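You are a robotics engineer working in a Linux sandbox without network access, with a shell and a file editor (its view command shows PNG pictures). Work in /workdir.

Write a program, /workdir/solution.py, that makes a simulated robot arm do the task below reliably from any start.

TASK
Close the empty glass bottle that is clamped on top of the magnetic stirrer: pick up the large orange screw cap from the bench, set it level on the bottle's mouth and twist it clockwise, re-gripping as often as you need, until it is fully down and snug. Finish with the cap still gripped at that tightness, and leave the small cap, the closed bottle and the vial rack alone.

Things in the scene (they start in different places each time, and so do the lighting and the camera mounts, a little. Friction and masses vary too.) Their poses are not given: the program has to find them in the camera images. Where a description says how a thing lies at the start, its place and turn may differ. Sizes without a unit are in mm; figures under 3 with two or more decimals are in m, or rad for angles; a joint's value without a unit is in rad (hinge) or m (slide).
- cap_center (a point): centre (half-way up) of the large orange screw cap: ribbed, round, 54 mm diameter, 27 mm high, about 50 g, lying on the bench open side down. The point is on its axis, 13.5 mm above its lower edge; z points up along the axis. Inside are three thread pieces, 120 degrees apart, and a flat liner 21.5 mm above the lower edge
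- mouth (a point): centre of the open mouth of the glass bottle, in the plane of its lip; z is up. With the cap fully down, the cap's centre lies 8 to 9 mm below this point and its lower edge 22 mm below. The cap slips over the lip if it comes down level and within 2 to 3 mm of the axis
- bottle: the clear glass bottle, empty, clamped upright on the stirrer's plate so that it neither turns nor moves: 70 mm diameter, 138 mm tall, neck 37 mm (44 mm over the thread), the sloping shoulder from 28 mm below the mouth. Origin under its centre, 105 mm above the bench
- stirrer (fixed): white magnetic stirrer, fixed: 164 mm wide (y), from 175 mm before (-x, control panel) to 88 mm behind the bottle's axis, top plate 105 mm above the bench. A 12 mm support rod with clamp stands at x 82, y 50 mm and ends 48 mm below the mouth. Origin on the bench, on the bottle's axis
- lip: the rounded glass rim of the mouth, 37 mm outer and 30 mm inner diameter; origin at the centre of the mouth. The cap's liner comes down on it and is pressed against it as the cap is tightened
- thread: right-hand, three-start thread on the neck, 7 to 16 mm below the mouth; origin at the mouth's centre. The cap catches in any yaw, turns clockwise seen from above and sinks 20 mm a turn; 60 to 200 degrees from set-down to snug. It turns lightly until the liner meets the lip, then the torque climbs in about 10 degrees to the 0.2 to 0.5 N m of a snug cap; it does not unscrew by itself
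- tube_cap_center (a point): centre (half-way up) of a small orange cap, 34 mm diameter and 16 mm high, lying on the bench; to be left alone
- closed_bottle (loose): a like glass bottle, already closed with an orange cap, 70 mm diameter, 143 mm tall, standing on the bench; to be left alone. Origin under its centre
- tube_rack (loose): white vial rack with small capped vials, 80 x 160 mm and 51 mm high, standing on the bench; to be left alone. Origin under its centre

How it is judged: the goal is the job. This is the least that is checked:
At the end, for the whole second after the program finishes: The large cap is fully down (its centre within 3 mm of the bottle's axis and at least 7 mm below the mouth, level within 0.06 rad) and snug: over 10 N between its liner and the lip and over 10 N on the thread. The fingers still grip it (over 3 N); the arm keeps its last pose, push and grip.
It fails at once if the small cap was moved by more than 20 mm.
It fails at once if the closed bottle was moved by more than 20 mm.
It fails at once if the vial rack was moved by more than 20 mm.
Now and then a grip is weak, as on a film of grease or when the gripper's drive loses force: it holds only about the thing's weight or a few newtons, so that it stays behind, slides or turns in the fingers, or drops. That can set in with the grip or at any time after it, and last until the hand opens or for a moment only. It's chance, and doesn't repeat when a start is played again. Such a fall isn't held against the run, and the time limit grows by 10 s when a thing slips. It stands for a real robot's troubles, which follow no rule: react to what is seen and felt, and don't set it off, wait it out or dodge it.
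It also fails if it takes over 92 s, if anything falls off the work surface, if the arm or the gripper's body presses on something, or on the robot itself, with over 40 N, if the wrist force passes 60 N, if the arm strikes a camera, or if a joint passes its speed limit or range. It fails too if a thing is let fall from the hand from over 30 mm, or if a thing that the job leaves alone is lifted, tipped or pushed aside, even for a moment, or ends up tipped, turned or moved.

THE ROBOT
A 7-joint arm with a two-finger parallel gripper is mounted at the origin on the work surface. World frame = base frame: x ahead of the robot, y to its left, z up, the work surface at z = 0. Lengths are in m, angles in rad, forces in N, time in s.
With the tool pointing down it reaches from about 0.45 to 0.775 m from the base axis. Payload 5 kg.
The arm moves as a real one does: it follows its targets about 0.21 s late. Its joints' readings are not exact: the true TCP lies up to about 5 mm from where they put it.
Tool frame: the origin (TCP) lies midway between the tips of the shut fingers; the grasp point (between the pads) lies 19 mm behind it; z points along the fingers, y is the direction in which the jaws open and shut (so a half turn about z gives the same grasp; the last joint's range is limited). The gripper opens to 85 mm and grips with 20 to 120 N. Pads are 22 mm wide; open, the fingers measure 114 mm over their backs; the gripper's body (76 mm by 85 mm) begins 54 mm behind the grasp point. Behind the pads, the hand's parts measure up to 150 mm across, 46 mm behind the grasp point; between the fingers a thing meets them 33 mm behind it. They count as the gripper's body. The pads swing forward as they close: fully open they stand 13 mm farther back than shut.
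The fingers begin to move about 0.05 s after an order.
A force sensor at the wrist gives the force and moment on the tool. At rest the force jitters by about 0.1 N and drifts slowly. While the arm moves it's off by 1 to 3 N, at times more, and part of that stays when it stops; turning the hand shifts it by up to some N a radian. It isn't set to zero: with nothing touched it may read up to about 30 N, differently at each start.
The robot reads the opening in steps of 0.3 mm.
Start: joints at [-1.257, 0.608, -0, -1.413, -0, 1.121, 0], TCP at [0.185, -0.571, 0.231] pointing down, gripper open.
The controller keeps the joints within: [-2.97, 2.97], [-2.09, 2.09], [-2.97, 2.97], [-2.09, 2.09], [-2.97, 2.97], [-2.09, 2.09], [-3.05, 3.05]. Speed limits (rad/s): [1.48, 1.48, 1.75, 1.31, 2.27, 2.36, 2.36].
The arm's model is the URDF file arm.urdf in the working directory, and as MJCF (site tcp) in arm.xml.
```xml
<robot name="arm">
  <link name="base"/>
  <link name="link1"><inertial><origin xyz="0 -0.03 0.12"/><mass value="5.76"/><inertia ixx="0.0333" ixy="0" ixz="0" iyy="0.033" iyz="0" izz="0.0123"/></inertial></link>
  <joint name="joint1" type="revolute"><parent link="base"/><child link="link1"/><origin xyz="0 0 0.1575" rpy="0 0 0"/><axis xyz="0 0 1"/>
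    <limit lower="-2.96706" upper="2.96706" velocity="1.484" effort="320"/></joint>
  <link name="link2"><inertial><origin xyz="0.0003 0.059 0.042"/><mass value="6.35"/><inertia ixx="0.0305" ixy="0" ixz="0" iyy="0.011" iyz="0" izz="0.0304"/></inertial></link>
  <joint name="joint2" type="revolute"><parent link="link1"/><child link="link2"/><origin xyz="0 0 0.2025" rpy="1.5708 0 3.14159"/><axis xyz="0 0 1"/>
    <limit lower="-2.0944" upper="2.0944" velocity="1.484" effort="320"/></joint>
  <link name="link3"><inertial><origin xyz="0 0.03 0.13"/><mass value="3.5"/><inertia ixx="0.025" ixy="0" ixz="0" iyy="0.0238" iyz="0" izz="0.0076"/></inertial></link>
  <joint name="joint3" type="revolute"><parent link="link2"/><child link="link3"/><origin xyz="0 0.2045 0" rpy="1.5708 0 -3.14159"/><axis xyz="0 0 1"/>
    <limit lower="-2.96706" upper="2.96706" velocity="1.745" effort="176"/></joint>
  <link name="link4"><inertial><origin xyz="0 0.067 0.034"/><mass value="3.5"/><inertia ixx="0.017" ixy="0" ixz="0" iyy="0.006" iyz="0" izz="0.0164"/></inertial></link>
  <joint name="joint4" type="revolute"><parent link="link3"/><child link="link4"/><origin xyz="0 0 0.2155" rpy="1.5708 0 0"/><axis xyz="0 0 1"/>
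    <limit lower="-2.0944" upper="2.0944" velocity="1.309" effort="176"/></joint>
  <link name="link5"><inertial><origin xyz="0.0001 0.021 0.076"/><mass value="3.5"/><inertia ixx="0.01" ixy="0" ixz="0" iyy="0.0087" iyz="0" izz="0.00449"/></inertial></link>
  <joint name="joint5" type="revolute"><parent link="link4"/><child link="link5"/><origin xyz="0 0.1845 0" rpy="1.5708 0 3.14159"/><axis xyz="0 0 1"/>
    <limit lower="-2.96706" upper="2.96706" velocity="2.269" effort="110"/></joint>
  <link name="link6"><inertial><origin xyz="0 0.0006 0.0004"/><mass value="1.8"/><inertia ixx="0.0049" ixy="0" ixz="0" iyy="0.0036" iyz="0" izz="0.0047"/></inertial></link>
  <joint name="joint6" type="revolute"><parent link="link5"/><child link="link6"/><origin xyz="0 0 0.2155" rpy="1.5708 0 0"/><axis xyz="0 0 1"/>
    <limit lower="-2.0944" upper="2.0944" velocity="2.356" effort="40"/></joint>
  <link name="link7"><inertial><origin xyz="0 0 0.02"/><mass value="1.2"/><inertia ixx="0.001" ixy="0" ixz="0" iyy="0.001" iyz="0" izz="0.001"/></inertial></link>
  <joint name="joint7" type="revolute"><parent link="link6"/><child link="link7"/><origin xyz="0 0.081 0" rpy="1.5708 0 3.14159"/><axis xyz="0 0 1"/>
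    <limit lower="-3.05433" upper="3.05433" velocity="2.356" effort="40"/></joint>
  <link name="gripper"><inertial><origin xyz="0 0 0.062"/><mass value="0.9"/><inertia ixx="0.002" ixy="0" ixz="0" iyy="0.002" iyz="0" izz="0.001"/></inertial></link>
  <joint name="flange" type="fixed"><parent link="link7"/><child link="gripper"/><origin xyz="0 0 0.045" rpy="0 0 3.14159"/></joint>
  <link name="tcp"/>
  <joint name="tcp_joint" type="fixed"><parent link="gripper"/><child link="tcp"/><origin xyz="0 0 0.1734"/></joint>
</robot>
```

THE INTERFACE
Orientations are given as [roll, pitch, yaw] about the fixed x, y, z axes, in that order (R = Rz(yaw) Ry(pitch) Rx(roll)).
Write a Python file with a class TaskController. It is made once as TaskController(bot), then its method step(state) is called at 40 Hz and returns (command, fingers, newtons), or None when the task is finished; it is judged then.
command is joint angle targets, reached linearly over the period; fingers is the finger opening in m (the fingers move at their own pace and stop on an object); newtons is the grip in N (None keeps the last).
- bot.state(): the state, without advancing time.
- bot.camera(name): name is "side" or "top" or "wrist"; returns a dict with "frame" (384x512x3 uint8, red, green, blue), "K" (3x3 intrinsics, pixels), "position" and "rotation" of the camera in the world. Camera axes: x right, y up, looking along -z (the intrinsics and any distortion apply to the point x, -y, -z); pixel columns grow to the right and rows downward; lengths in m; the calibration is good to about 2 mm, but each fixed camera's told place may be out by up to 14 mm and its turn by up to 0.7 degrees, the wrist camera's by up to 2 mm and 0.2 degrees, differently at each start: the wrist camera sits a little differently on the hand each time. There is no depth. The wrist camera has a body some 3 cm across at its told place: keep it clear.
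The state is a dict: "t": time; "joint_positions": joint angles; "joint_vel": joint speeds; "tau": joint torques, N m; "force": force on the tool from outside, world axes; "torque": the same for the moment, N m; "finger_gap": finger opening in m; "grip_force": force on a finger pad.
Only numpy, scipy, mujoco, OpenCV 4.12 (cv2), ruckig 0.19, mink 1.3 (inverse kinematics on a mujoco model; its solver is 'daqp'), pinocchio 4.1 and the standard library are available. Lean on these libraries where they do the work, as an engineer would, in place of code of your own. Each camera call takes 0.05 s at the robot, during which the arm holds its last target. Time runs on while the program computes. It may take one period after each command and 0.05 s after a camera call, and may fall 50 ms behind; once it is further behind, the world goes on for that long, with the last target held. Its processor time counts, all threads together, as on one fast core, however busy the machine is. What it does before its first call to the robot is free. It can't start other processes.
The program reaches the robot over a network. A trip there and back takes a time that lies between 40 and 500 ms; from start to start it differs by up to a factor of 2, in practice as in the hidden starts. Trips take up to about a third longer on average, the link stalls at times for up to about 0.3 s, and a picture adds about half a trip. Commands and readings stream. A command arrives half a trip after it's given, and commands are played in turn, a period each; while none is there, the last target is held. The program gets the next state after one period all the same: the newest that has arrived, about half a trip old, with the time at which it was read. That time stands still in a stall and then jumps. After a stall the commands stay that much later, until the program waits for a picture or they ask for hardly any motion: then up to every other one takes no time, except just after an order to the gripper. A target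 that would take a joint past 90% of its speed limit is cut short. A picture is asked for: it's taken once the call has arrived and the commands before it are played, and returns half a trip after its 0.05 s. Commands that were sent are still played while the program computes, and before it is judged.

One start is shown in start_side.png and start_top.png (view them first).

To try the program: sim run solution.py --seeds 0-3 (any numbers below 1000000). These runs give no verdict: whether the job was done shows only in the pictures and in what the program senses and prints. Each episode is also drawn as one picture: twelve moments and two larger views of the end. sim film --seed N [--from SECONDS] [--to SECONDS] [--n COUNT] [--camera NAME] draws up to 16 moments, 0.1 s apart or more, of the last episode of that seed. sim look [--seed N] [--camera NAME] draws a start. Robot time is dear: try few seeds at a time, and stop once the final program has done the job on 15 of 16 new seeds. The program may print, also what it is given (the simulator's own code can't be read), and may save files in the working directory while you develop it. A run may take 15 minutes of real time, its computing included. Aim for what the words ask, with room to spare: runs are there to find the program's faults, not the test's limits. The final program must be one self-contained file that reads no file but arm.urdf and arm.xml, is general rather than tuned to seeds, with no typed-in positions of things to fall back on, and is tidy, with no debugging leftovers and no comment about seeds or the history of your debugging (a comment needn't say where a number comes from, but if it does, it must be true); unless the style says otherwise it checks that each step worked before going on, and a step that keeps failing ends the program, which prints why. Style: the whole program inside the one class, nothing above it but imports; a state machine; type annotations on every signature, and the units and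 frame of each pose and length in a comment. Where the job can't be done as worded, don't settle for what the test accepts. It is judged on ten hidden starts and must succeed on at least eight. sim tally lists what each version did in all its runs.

View /workdir/start_side.png

View /workdir/start_top.png

```bash
cd /workdir; ls -la; cat arm.xml; sim --help; sim run --help; sim film --help; sim look --help; nproc
```

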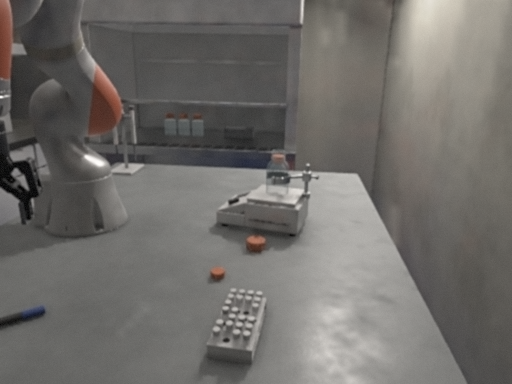

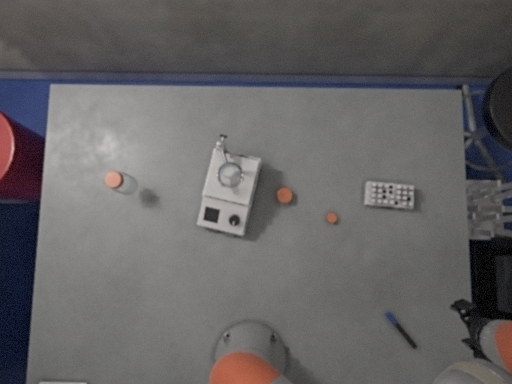

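```text
total 496
drwxr-xr-x  3 agent agent   4096 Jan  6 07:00 .
drwxr-xr-x 23 root  root    4096 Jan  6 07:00 ..
-rw-r--r--  1 agent agent   3293 Jan  1  1970 arm.urdf
-rw-r--r--  1 agent agent   2247 Jan  1  1970 arm.xml
drwxr-xr-x  2 agent agent   4096 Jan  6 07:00 pics
-rw-r--r--  1 agent agent 231681 Jan  1  1970 start_side.png
-rw-r--r--  1 agent agent 251993 Jan  1  1970 start_top.png
<mujoco model="arm">
  <compiler angle="radian" eulerseq="XYZ"/>
  <worldbody>
    <body name="link1" pos="0 0 0.1575" euler="0 0 0">
      <joint name="joint1" axis="0 0 1" range="-2.96706 2.96706" armature="6.59"/>
      <inertial pos="0 -0.03 0.12" mass="5.76" fullinertia="0.0333 0.033 0.0123 0 0 0"/>
      <body name="link2" pos="0 0 0.2025" euler="1.5708 0 3.14159">
        <joint name="joint2" axis="0 0 1" range="-2.0944 2.0944" armature="6.58"/>
        <inertial pos="0.0003 0.059 0.042" mass="6.35" fullinertia="0.0305 0.011 0.0304 0 0 0"/>
        <body name="link3" pos="0 0.2045 0" euler="1.5708 0 -3.14159">
          <joint name="joint3" axis="0 0 1" range="-2.96706 2.96706" armature="3.12"/>
          <inertial pos="0 0.03 0.13" mass="3.5" fullinertia="0.025 0.0238 0.0076 0 0 0"/>
          <body name="link4" pos="0 0 0.2155" euler="1.5708 0 0">
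            <joint name="joint4" axis="0 0 1" range="-2.0944 2.0944" armature="3.12"/>
            <inertial pos="0 0.067 0.034" mass="3.5" fullinertia="0.017 0.006 0.0164 0 0 0"/>
            <body name="link5" pos="0 0.1845 0" euler="1.5708 0 3.14159">
              <joint name="joint5" axis="0 0 1" range="-2.96706 2.96706" armature="1.76"/>
              <inertial pos="0.0001 0.021 0.076" mass="3.5" fullinertia="0.01 0.0087 0.00449 0 0 0"/>
              <body name="link6" pos="0 0 0.2155" euler="1.5708 0 0">
                <joint name="joint6" axis="0 0 1" range="-2.0944 2.0944" armature="0.512"/>
                <inertial pos="0 0.0006 0.0004" mass="1.8" fullinertia="0.0049 0.0036 0.0047 0 0 0"/>
                <body name="link7" pos="0 0.081 0" euler="1.5708 0 3.14159">
                  <joint name="joint7" axis="0 0 1" range="-3.05433 3.05433" armature="0.504"/>
                  <inertial pos="0 0 0.02" mass="1.2" fullinertia="0.001 0.001 0.001 0 0 0"/>
                  <body name="gripper" pos="0 0 0.045" euler="0 0 3.14159">
                    <inertial pos="0 0 0.062" mass="0.9" diaginertia="0.002 0.002 0.001"/>
                    <site name="tcp" pos="0 0 0.1734"/>
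                  </body>
                </body>
              </body>
            </body>
          </body>
        </body>
      </body>
    </body>
  </worldbody>
</mujoco>usage: sim [-h] {run,look,film,tally} ...

positional arguments:
  {run,look,film,tally}

options:
  -h, --help            show this help message and exit
usage: sim run [-h] [--seeds SEEDS] [--film] program

positional arguments:
  program

options:
  -h, --help     show this help message and exit
  --seeds SEEDS
  --film
usage: sim film [-h] [--seed SEED] [--from START] [--to STOP] [--n N]
                [--camera CAMERA]

options:
  -h, --help       show this help message and exit
  --seed SEED
  --from START
  --to STOP
  --n N
  --camera CAMERA
usage: sim look [-h] [--seed SEED] [--camera CAMERA]

options:
  -h, --help       show this help message and exit
  --seed SEED
  --camera CAMERA
4
```

```bash
cd /workdir; for s in 1 2 3 4 5 6; do sim look --seed $s; done; sim look --seed 1 --camera wrist; ls -la pics; python -c "import sys;print(sys.version)"; pip list 2>/dev/null
```

```text
picture: /workdir/pics/look_1.png
picture: /workdir/pics/look_2.png
picture: /workdir/pics/look_3.png
picture: /workdir/pics/look_4.png
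picture: /workdir/pics/look_5.png
picture: /workdir/pics/look_6.png
picture: /workdir/pics/look_7.png
total 1612
drwxr-xr-x 2 agent agent   4096 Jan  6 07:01 .
drwxr-xr-x 3 agent agent   4096 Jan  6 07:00 ..
-rw-r--r-- 1 agent agent 232332 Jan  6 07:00 look_1.png
-rw-r--r-- 1 agent agent 236393 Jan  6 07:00 look_2.png
-rw-r--r-- 1 agent agent 230512 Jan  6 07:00 look_3.png
-rw-r--r-- 1 agent agent 232281 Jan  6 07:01 look_4.png
-rw-r--r-- 1 agent agent 235848 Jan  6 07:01 look_5.png
-rw-r--r-- 1 agent agent 235793 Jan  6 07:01 look_6.png
-rw-r--r-- 1 agent agent 225309 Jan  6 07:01 look_7.png
3.13.15 (main, Aug  5 2026, 12:25:43) [GCC 15.3.0]
```

```bash
cd /workdir; for s in 1 2 3 4 5 6 7 8 9; do sim look --seed $s --camera top; done; python -c "
import cv2,numpy as np
L=lambda i:cv2.imread(f'pics/look_{i}.png')
print(L(1).shape)
cv2.imwrite('m1.png',np.vstack([np.hstack([L(i+3*j) for i in (1,2,3)]) for j in (0,1)]))
cv2.imwrite('m2.png',np.vstack([np.hstack([L(i+3*j) for i in (8,9,10)]) for j in (0,1,2)]))
"
```

View /workdir/m1.png

View /workdir/m2.png

View /workdir/pics/look_7.png

```text
picture: /workdir/pics/look_8.png
picture: /workdir/pics/look_9.png
picture: /workdir/pics/look_10.png
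picture: /workdir/pics/look_11.png
picture: /workdir/pics/look_12.png
picture: /workdir/pics/look_13.png
picture: /workdir/pics/look_14.png
picture: /workdir/pics/look_15.png
picture: /workdir/pics/look_16.png
(384, 512, 3)
```

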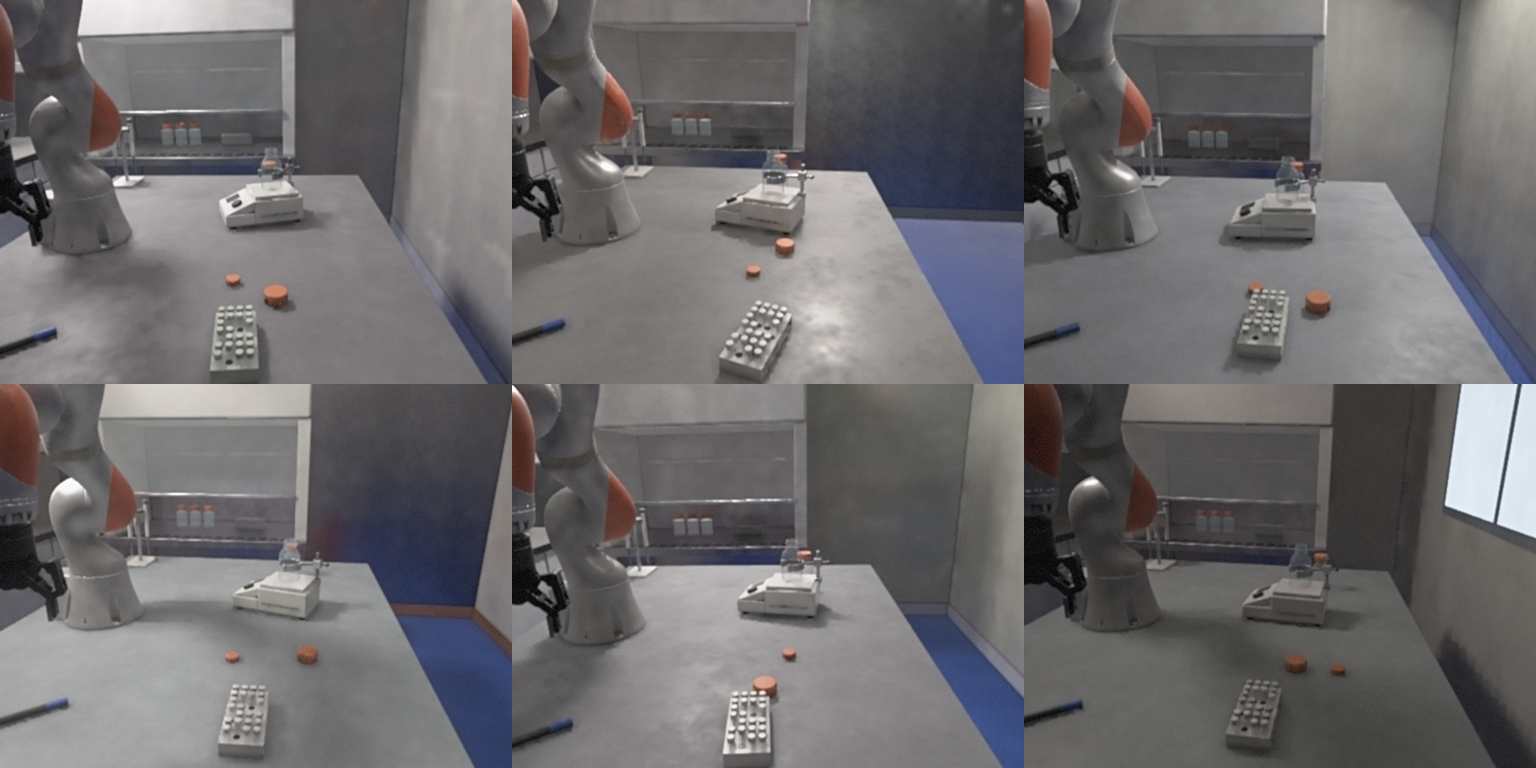

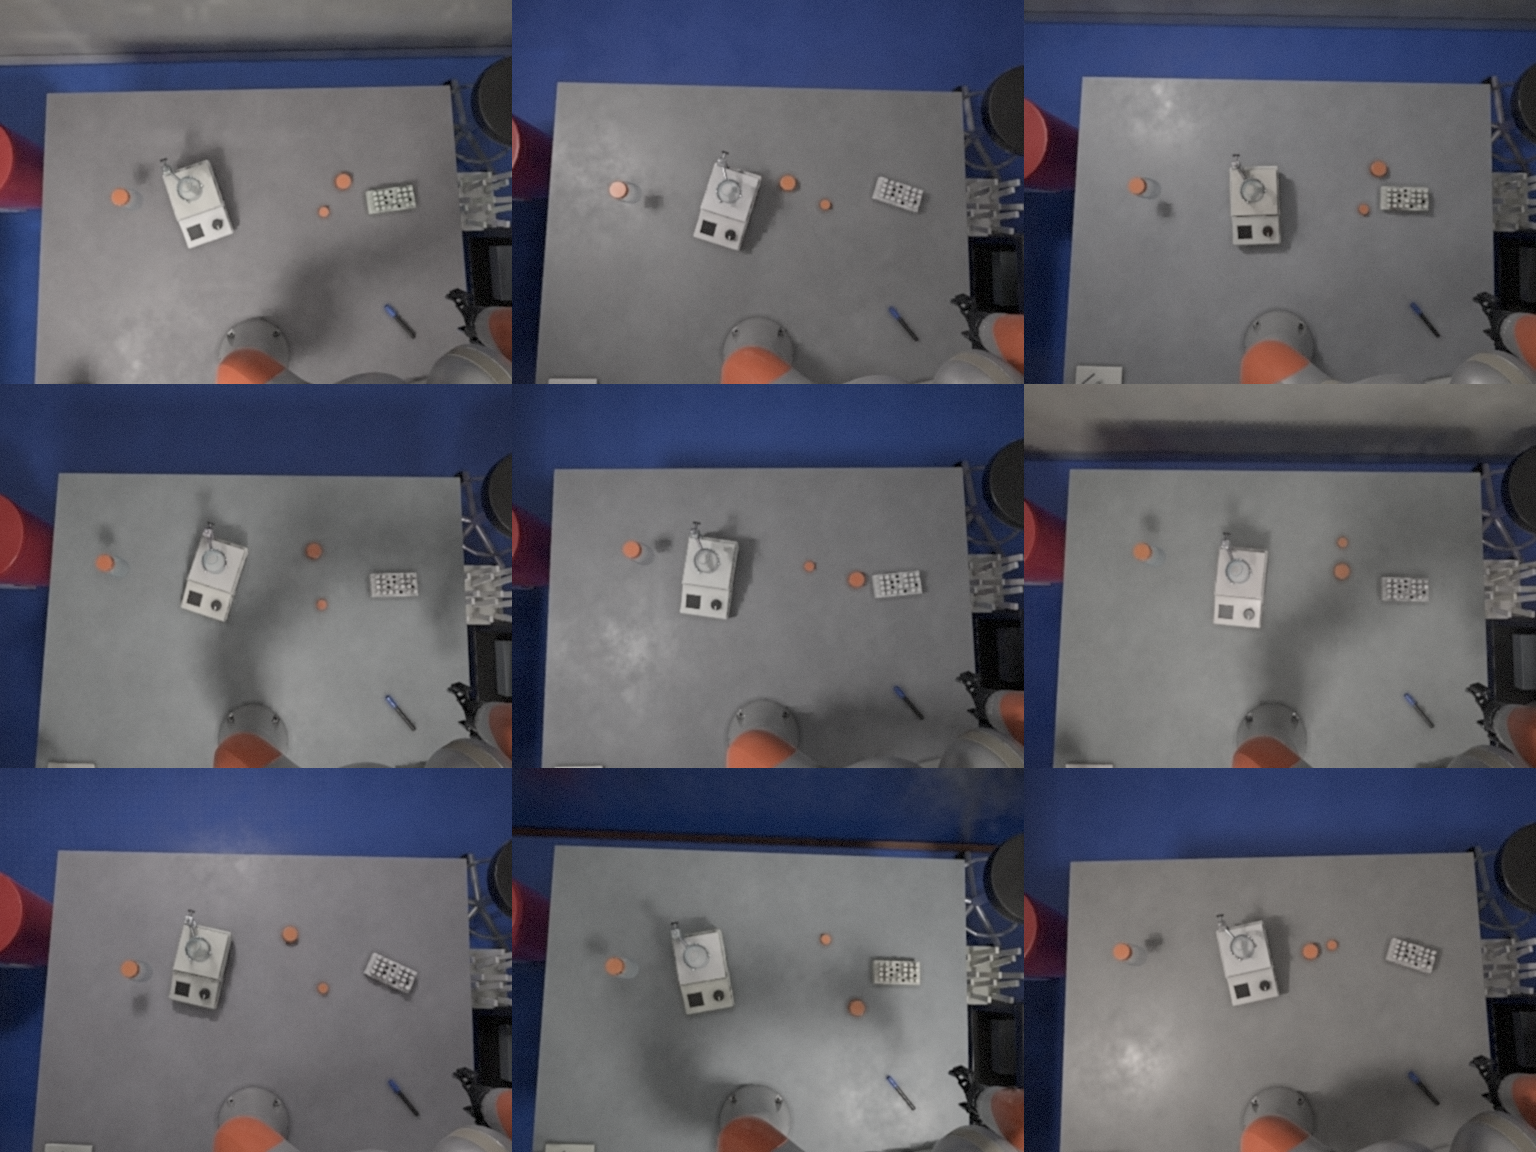

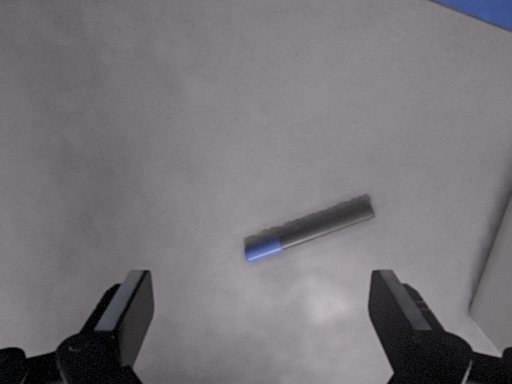

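```bash
cd /workdir; mkdir -p data; cat > probe0.py <<'E'
import numpy as np, pickle, time, mujoco
class TaskController:
    def __init__(s,bot):
        s.bot=bot; s.n=0
    def step(s,st):
        m=mujoco.MjModel.from_xml_path('arm.xml'); d=mujoco.MjData(m)
        d.qpos[:]=st['joint_positions']; mujoco.mj_kinematics(m,d)
        p=d.site_xpos[0]; R=d.site_xmat[0].reshape(3,3)
        np.set_printoptions(precision=4,suppress=True)
        print(st); out={}
        for n in ('top','side','wrist'):
            c=s.bot.camera(n); out[n]=c
            print(n,{k:v for k,v in c.items() if k!='frame'}, s.bot.state()['t'])
        print('tcp',p,R); print('cam in tool',R.T@(c['position']-p),R.T@np.array(c['rotation']))
        pickle.dump(out,open(f'data/p0_{time.time_ns()}.pkl','wb'))
        return None
E
sim run probe0.py --seeds 1-2; ls data
```

```text
seed 1: ran (1.91 s)
  peaks (forces smoothed over 0.04 s; joint_speed as a share of its limit): {'wrist_N': 0.04, 'joint_speed': 0.0}
  printed:
    {'t': 0.0, 'joint_positions': array([-1.257 ,  0.6078,  0.    , -1.4132,  0.    ,  1.1206, -0.    ]), 'joint_vel': array([-0.0028,  0.0001,  0.0035,  0.0031,  0.0021,  0.0023,  0.0015]), 'tau': array([ -0.0108, -58.3105,  -0.4443,  23.8749,  -0.6413,   0.0102,
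             0.0088]), 'force': array([ 0.8394, -5.5951, -2.5063]), 'torque': array([ 0.016 , -0.01  ,  0.0135]), 'grip_force': 0.0, 'finger_gap': 0.085312}
    top {'K': array([[368.0155,   0.    , 254.2925],
           [  0.    , 368.0155, 193.7845],
           [  0.    ,   0.    ,   1.    ]]), 'position': array([ 0.409 , -0.0016,  1.3106]), 'rotation': array([ 0.1041,  0.0081, -1.5906])} 0.1583
    side {'K': array([[390.3497,   0.    , 259.723 ],
           [  0.    , 390.3497, 190.0104],
           [  0.    ,   0.    ,   1.    ]]), 'position': array([ 0.6321, -1.0952,  0.4937]), 'rotation': array([1.2661, 0.0295, 0.0721])} 0.3333
    wrist {'K': array([[379.2636,   0.    , 255.0608],
           [  0.    , 379.2636, 191.3794],
           [  0.    ,   0.    ,   1.    ]]), 'position': array([ 0.2141, -0.6506,  0.3735]), 'rotation': array([-0.3339, -0.0008, -2.8273])} 0.525
    tcp [ 0.1852 -0.5707  0.2313] [[ 0.3087 -0.9512 -0.    ]
     [-0.9512 -0.3087  0.    ]
     [-0.     -0.     -1.    ]]
    cam in tool [ 0.0849 -0.0029 -0.1422] [-0.1022  0.3178  2.8273]
seed 2: ran (2.0 s)
  peaks (forces smoothed over 0.04 s; joint_speed as a share of its limit): {'wrist_N': 0.04, 'joint_speed': 0.0}
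  printed:
    {'t': 0.0, 'joint_positions': array([-1.257 ,  0.6078,  0.    , -1.4132, -0.    ,  1.1206,  0.    ]), 'joint_vel': array([ 0.0022,  0.0014,  0.0018, -0.0022,  0.0017,  0.0006,  0.0004]), 'tau': array([ -0.0123, -58.3195,  -0.4589,  23.8632,  -0.6473,   0.0072,
            -0.0016]), 'force': array([-0.23  , -2.0797, -8.3523]), 'torque': array([ 0.0456, -0.1226,  0.0282]), 'grip_force': 0.0, 'finger_gap': 0.085312}
    top {'K': array([[368.0155,   0.    , 254.2925],
           [  0.    , 368.0155, 193.7845],
           [  0.    ,   0.    ,   1.    ]]), 'position': array([0.4274, 0.0115, 1.3249]), 'rotation': array([ 0.1027, -0.0241, -1.5575])} 0.2333
    side {'K': array([[390.3497,   0.    , 259.723 ],
           [  0.    , 390.3497, 190.0104],
           [  0.    ,   0.    ,   1.    ]]), 'position': array([ 0.6305, -1.0863,  0.5169]), 'rotation': array([ 1.2462, -0.0182,  0.0778])} 0.45
    wrist {'K': array([[379.2636,   0.    , 255.0608],
           [  0.    , 379.2636, 191.3794],
           [  0.    ,   0.    ,   1.    ]]), 'position': array([ 0.2141, -0.6506,  0.3735]), 'rotation': array([-0.3339, -0.0008, -2.8273])} 0.625
    tcp [ 0.1852 -0.5707  0.2313] [[ 0.3087 -0.9512 -0.    ]
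     [-0.9512 -0.3087  0.    ]
     [-0.     -0.     -1.    ]]
    cam in tool [ 0.0849 -0.0028 -0.1422] [-0.1022  0.3178  2.8273]
2 run
p0_1799218916993677030.pkl
p0_1799218917046232507.pkl
```

```bash
cd /workdir; cat > lib.py <<'E'
import numpy as np, cv2, pickle, glob
from scipy.spatial.transform import Rotation as Rot
np.set_printoptions(precision=4,suppress=True,linewidth=160)
def proj(c,P):
    R=Rot.from_euler('xyz',c['rotation']).as_matrix()
    q=(np.asarray(P)-c['position'])@R*[1,-1,-1]
    return (q/q[...,2:])@c['K'][:2].T
def rect(c,x0,y0,z,half,res):
    g=np.arange(-half,half,res)
    X,Y=np.meshgrid(x0+g,y0+g)
    uv=proj(c,np.stack([X,Y,np.full_like(X,z)],-1)).astype('f4')
    return cv2.remap(c['frame'],uv[...,0],uv[...,1],cv2.INTER_CUBIC)
E
python -c "
from lib import *
o=[]
for f in sorted(glob.glob('data/p0*')):
    c=pickle.load(open(f,'rb'))['top']
    o.append(rect(c,0.55,0.1,0.105,0.3,0.00075))
cv2.imwrite('m1.png',np.hstack(o)[...,::-1])
"
```

View /workdir/m1.png

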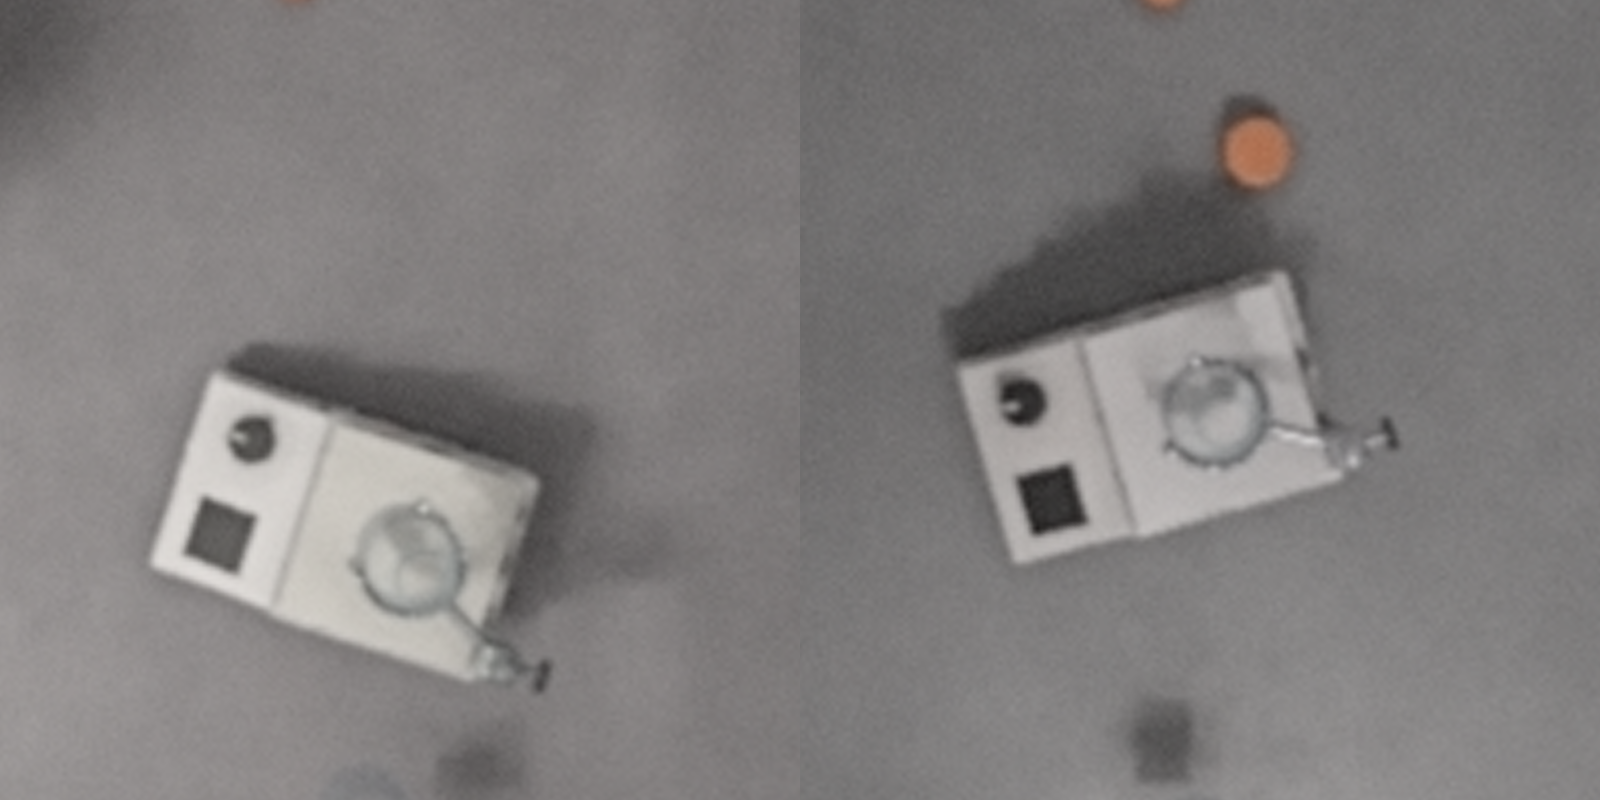

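```bash
cd /workdir; cat > probe1.py <<'E'
import numpy as np, pickle, time, mujoco, mink, cv2, ruckig
from scipy.spatial.transform import Rotation as Rot
np.set_printoptions(precision=4,suppress=True,linewidth=160)
def proj(c,P):
    R=Rot.from_euler('xyz',c['rotation']).as_matrix()
    q=(np.asarray(P)-c['position'])@R*[1,-1,-1]
    return (q/q[...,2:])@c['K'][:2].T
def rect(c,x0,y0,z,half,res):
    g=np.arange(-half,half,res)
    X,Y=np.meshgrid(x0+g,y0+g)
    uv=proj(c,np.stack([X,Y,np.full_like(X,z)],-1)).astype('f4')
    return cv2.remap(c['frame'],uv[...,0],uv[...,1],cv2.INTER_LINEAR,borderMode=cv2.BORDER_REPLICATE)
def stirrer(c):
    res=.004
    im=rect(c,.55,0,.095,.5,res).astype('f4').mean(2)
    g=np.arange(-55,56)*res; X,Y=np.meshgrid(g,g); best=(-1,)
    for yaw in np.arange(-np.pi,np.pi,.08):
        x=X*np.cos(yaw)+Y*np.sin(yaw)-.044; y=-X*np.sin(yaw)+Y*np.cos(yaw)
        t=np.full(X.shape,.55,'f4')
        t[(x>-.172)&(x<.085)&(abs(y)<.079)]=1
        t[(abs(x+.128)<.021)&(abs(y-.038)<.021)]=.15
        t[np.hypot(x+.128,y+.039)<.018]=.2
        t[np.hypot(x,y)<.04]=.75
        r=cv2.matchTemplate(im,t,cv2.TM_CCOEFF_NORMED)
        _,v,_,l=cv2.minMaxLoc(r)
        if v>best[0]: best=(v,np.array([.05,-.5])+(np.array(l)+55)*res+.044*np.array([np.cos(yaw),np.sin(yaw)]),yaw)
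    return best
def caps(c,x0,y0,half,res):
    im=rect(c,x0,y0,.027,half,res).astype('f4')
    o=(im[...,0]-im[...,2])/(im.sum(2)+30)
    n,l,s,ce=cv2.connectedComponentsWithStats((o>.12).astype('u1'))
    return [(np.array([x0,y0])-half+ce[i]*res,2*np.sqrt(s[i,4]/np.pi)*res) for i in range(1,n) if s[i,4]*res**2>3e-4]
class TaskController:
    def __init__(s,bot):
        s.bot=bot; s.m=mujoco.MjModel.from_xml_path('arm.xml'); s.cf=mink.Configuration(s.m)
        s.ft=mink.FrameTask('tcp','site',1.,1.); s.pt=mink.PostureTask(s.m,cost=[0,0,.1,0,0,0,0]); s.pt.set_target(np.zeros(7))
        s.g=s.run(); s.f=.085; s.N=40; s.log=[]; s.pics=[]; s.pose=None
    def ik(s,p):
        s.ft.set_target(mink.SE3.from_rotation_and_translation(mink.SO3.from_rpy_radians(np.pi,0,p[3]),p[:3]))
        for _ in range(2): s.cf.integrate_inplace(mink.solve_ik(s.cf,[s.ft,s.pt],1.,'daqp',1e-8,limits=[]),1.)
        return s.cf.q.copy()
    def move(s,goal,v=.5,wait=.5):
        o=ruckig.Ruckig(4,.025); i=ruckig.InputParameter(4); tr=ruckig.Trajectory(4)
        i.current_position=list(s.pose); i.target_position=list(goal); i.max_velocity=[v,v,v/2,1.6]; i.max_acceleration=[1,1,1,4]; i.max_jerk=[5,5,5,20]
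        i.synchronization=ruckig.Synchronization.Phase
        o.calculate(i,tr)
        for t in np.arange(.025,tr.duration+.025+wait,.025):
            s.pose=np.array(tr.at_time(min(t,tr.duration))[0]); yield
    def snap(s,tag,n='wrist'):
        c=s.bot.camera(n); c['tag']=tag; c['pose']=s.pose.copy(); c['st']=s.bot.state(); s.pics.append(c); return c
    def run(s):
        s.cf.update(s.st['joint_positions']); T=s.cf.get_transform_frame_to_world('tcp','site')
        s.pose=np.r_[T.translation(),T.rotation().as_rpy_radians().yaw]
        c=s.snap('top','top'); t=time.process_time(); v,b,yaw=stirrer(c); print(v,b,yaw,time.process_time()-t)
        cs=caps(c,.55,0,.6,.002); print(cs)
        cap=min([k for k in cs if k[0][0]>.3],key=lambda k:abs(k[1]-.055))[0]
        yield from s.move([*cap,.33,-1.],wait=0)
        for h,y in ((.32,-1.57),(.28,-1.57),(.28,0),(.28,1.57),(.32,1.57),(.28,2.6)):
            yield from s.move([*b,h,y]); s.snap('mouth')
        yield from s.move([*cap,.30,0],wait=0)
        for h,y in ((.15,0),(.09,0),(.09,-1.57)):
            yield from s.move([*cap,h,y]); s.snap('cap')
        pickle.dump((s.pics,s.log),open(f'data/p1_{time.time_ns()}.pkl','wb'))
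    def step(s,st):
        s.st=st
        try: next(s.g)
        except StopIteration: return None
        q=s.ik(s.pose); s.log.append((st,s.pose.copy(),q))
        return q,s.f,s.N
E
python -c "
from probe1 import *
import glob
for f in sorted(glob.glob('data/p0*')):
    c=pickle.load(open(f,'rb'))['top'];print(stirrer(c),caps(c,.55,0,.6,.002))
" && sim run probe1.py --seeds 5-6
```

```text
(0.7393243908882141, array([0.5469, 0.2163]), np.float64(0.37840734641021)) [(array([ 0.5827, -0.305 ]), np.float64(0.057668897083681475)), (array([ 0.4772, -0.2335]), np.float64(0.03422543471099161)), (array([-0.0225,  0.036 ]), np.float64(0.11962947999060779)), (array([0.5434, 0.4778]), np.float64(0.06101600141606803))]
(0.7199287414550781, array([0.5525, 0.1086]), np.float64(-0.26159265358979056)) [(array([ 0.527 , -0.2272]), np.float64(0.03624890633062862)), (array([ 0.6016, -0.0933]), np.float64(0.05780121595074854)), (array([-0.0129,  0.0155]), np.float64(0.14212203255540157))]
seed 5: ran (23.66 s, 0.11 s of it while the program computed)
  peaks (forces smoothed over 0.04 s; joint_speed as a share of its limit): {'wrist_N': 2.48, 'joint_speed': 0.67}
  printed:
    0.6927434802055359 [0.5818 0.1755] -0.10159265358979042 0.055186140999999966
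    [(array([ 0.5281, -0.3307]), np.float64(0.056644184632957784)), (array([ 0.5777, -0.1675]), np.float64(0.03347313548753602)), (array([-0.0191,  0.0214]), np.float64(0.1271218167813011)), (array([0.6483, 0.4485]), np.float64(0.060006011636427235))]
seed 6: stopped at 19.25 s: the force at the wrist passed 60 N (19.25 s, 0.11 s of it while the program computed)
  peaks (forces smoothed over 0.04 s; joint_speed as a share of its limit): {'wrist_N': 74.79, 'joint_speed': 0.9}
  printed:
    0.7164085507392883 [0.5578 0.0995] -0.10159265358979042 0.06025135300000001
    [(array([ 0.5787, -0.244 ]), np.float64(0.05056347501733051)), (array([ 0.6808, -0.2461]), np.float64(0.029076297180076902)), (array([-0.0262,  0.0156]), np.float64(0.10630745128667748)), (array([0.6366, 0.4557]), np.float64(0.0590650180104463))]
seed 5 drawn, picture: /workdir/pics/film_4_5.png
seed 6 drawn, picture: /workdir/pics/film_4_6.png
2 run
```

```bash
cd /workdir; python -c "
from lib import *
f=sorted(glob.glob('data/p1*'))[0]
P,L=pickle.load(open(f,'rb'))
im=[c['frame'] for c in P[1:]]
cv2.imwrite('m1.png',np.vstack([np.hstack(im[i:i+3]) for i in (0,3,6)])[...,::-1])
o=[rect(c,.5818,.1755,.243,.05,.0002) for c in P[1:7]]
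cv2.imwrite('m2.png',np.vstack([np.hstack(o[i:i+3]) for i in (0,3)])[...,::-1])
for c in P: print(c['pose'],c['position'],c['rotation'],c['st']['t'],c['st']['force'],c['st']['torque'])
"
```

View /workdir/m1.png

View /workdir/m2.png

```text
[ 0.1852 -0.5707  0.2313 -1.257 ] [0.4231 0.0076 1.3005] [ 0.0913 -0.0173 -1.5924] 0.4 [ 1.37   -6.8109 -1.3339] [-0.4644 -0.0505 -0.2073]
[ 0.5818  0.1755  0.32   -1.57  ] [0.5847 0.0903 0.4622] [-0.3339 -0.0008 -3.1399] 4.4333 [ 1.6822 -7.0225 -1.3229] [-0.4585 -0.0572 -0.273 ]
[ 0.5818  0.1755  0.28   -1.57  ] [0.5847 0.0906 0.4223] [-0.3338 -0.0008 -3.1403] 5.9 [ 1.8743 -7.2711 -1.5379] [-0.464  -0.0649 -0.2908]
[0.5818 0.1755 0.28   0.    ] [0.6667 0.1783 0.4222] [-0.3338 -0.0008 -1.571 ] 8.2833 [ 0.7666 -7.4932 -1.375 ] [-0.5023 -0.0803  0.1426]
[0.5818 0.1755 0.28   1.57  ] [0.5791 0.2605 0.4222] [-0.3338 -0.0008 -0.0016] 10.6917 [ 1.755  -8.0398 -1.3556] [-0.4636 -0.1492  0.3234]
[0.5818 0.1755 0.32   1.57  ] [0.579  0.2605 0.4621] [-0.3338 -0.0008 -0.0003] 12.1333 [ 1.588  -8.3488 -1.466 ] [-0.4606 -0.1432  0.3058]
[0.5818 0.1755 0.28   2.6   ] [0.5076 0.2169 0.4222] [-0.3338 -0.0008  1.0289] 14.1833 [ 2.1969 -8.0363 -1.2796] [-0.4369 -0.141   0.0682]
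[ 0.5281 -0.3307  0.15   -0.    ] [ 0.613  -0.3278  0.2924] [-0.3339 -0.0008 -1.5703] 18.2917 [ 0.8914 -7.7134 -1.3452] [-0.5238 -0.0979  0.1535]
[ 0.5281 -0.3307  0.09    0.    ] [ 0.613  -0.3278  0.2323] [-0.3339 -0.0008 -1.5703] 19.8583 [ 1.2285 -7.8799 -1.076 ] [-0.5171 -0.1022  0.1482]
[ 0.5281 -0.3307  0.09   -1.57  ] [ 0.5311 -0.4156  0.2322] [-0.3338 -0.0008 -3.1398] 22.2833 [ 1.8089 -6.7397 -1.3659] [-0.4526 -0.0572 -0.2708]
```

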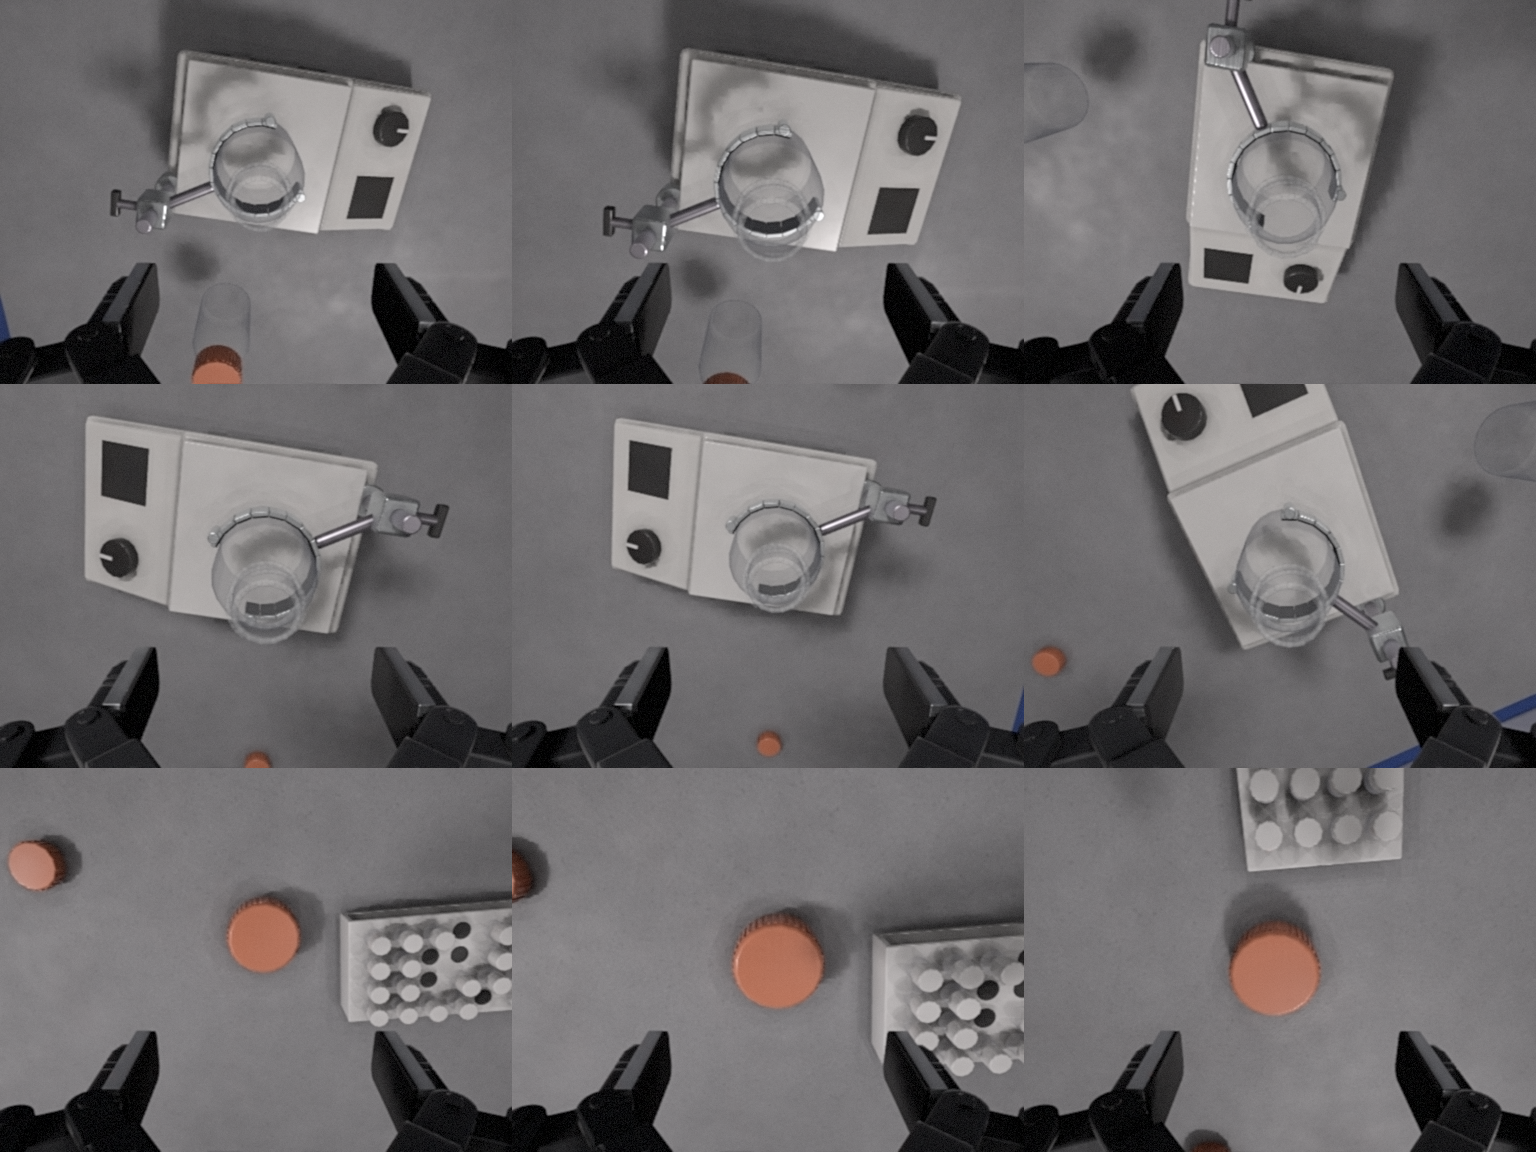

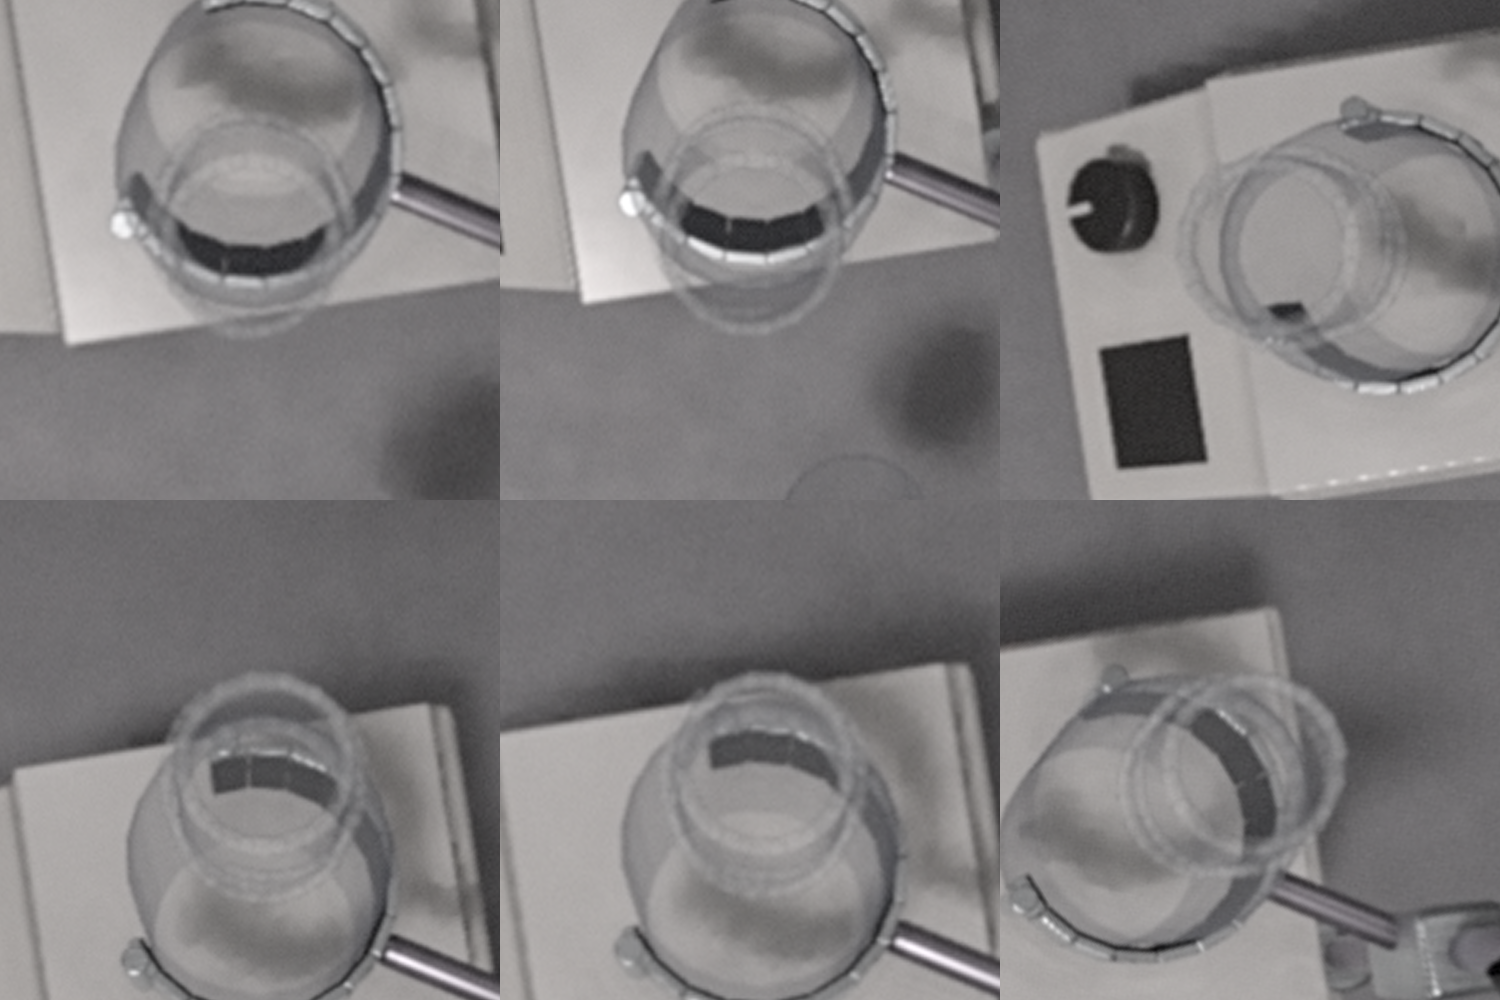

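```bash
cd /workdir; python -c "import matplotlib" ; cat >> lib.py <<'E'
def plot(t,rows,fn='m1.png',W=1500,H=150,marks=()):
    cols=[(200,0,0),(0,150,0),(0,0,220),(0,140,200),(160,0,160)]
    out=[]
    for name,Y in rows:
        Y=np.asarray(Y,float).reshape(len(t),-1); im=np.full((H,W,3),255,'u1'); lo,hi=np.nanmin(Y),np.nanmax(Y)+1e-9
        x=((t-t[0])/(t[-1]-t[0])*(W-70)+65)
        for k in np.arange(np.ceil(t[0]),t[-1]):
            xx=int((k-t[0])/(t[-1]-t[0])*(W-70)+65); cv2.line(im,(xx,0),(xx,H),(230,230,230)); cv2.putText(im,str(int(k)),(xx,H-2),0,.35,(0,0,0))
        for v in np.linspace(lo,hi,5):
            yy=int(H-12-(v-lo)/(hi-lo)*(H-24)); cv2.line(im,(60,yy),(W,yy),(230,230,230)); cv2.putText(im,'%.3f'%v,(0,yy+4),0,.4,(0,0,0))
        for j in range(Y.shape[1]):
            cv2.polylines(im,[np.c_[x,H-12-(Y[:,j]-lo)/(hi-lo)*(H-24)].astype('i4')],False,cols[j%5],1,cv2.LINE_AA)
        cv2.putText(im,name,(70,12),0,.5,(0,0,0)); out.append(im)
    cv2.imwrite(fn,np.vstack(out))
E
python -c "
from lib import *
f=sorted(glob.glob('data/p1*'))[0]
P,L=pickle.load(open(f,'rb'))
G=lambda k:np.array([l[0][k] for l in L])
t=G('t')
plot(t,[('q7',np.c_[G('joint_positions')[:,6],[l[2][6] for l in L]]),('F',G('force')-G('force')[0]),('Txy',G('torque')[:,:2]),('Tz',G('torque')[:,2]),('tau7',G('tau')[:,6]),('dt',np.gradient(t))])
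o=[]
for c in P[1:7]:
    im=rect(c,.5818,.1755,.243,.05,.0004).astype('f4').mean(2)
    im=cv2.GaussianBlur(im,(0,0),1)
    gx=cv2.Sobel(im,-1,1,0)/8;gy=cv2.Sobel(im,-1,0,1)/8
    o.append(cv2.resize(np.clip(np.hypot(gx,gy)*50,0,255),None,fx=2,fy=2))
cv2.imwrite('m2.png',np.vstack([np.hstack(o[i:i+3]) for i in (0,3)]).astype('u1'))
"
```

View /workdir/m1.png

View /workdir/m2.png

```text
Traceback (most recent call last):
  File "<string>", line 1, in <module>
    import matplotlib
ModuleNotFoundError: No module named 'matplotlib'
```

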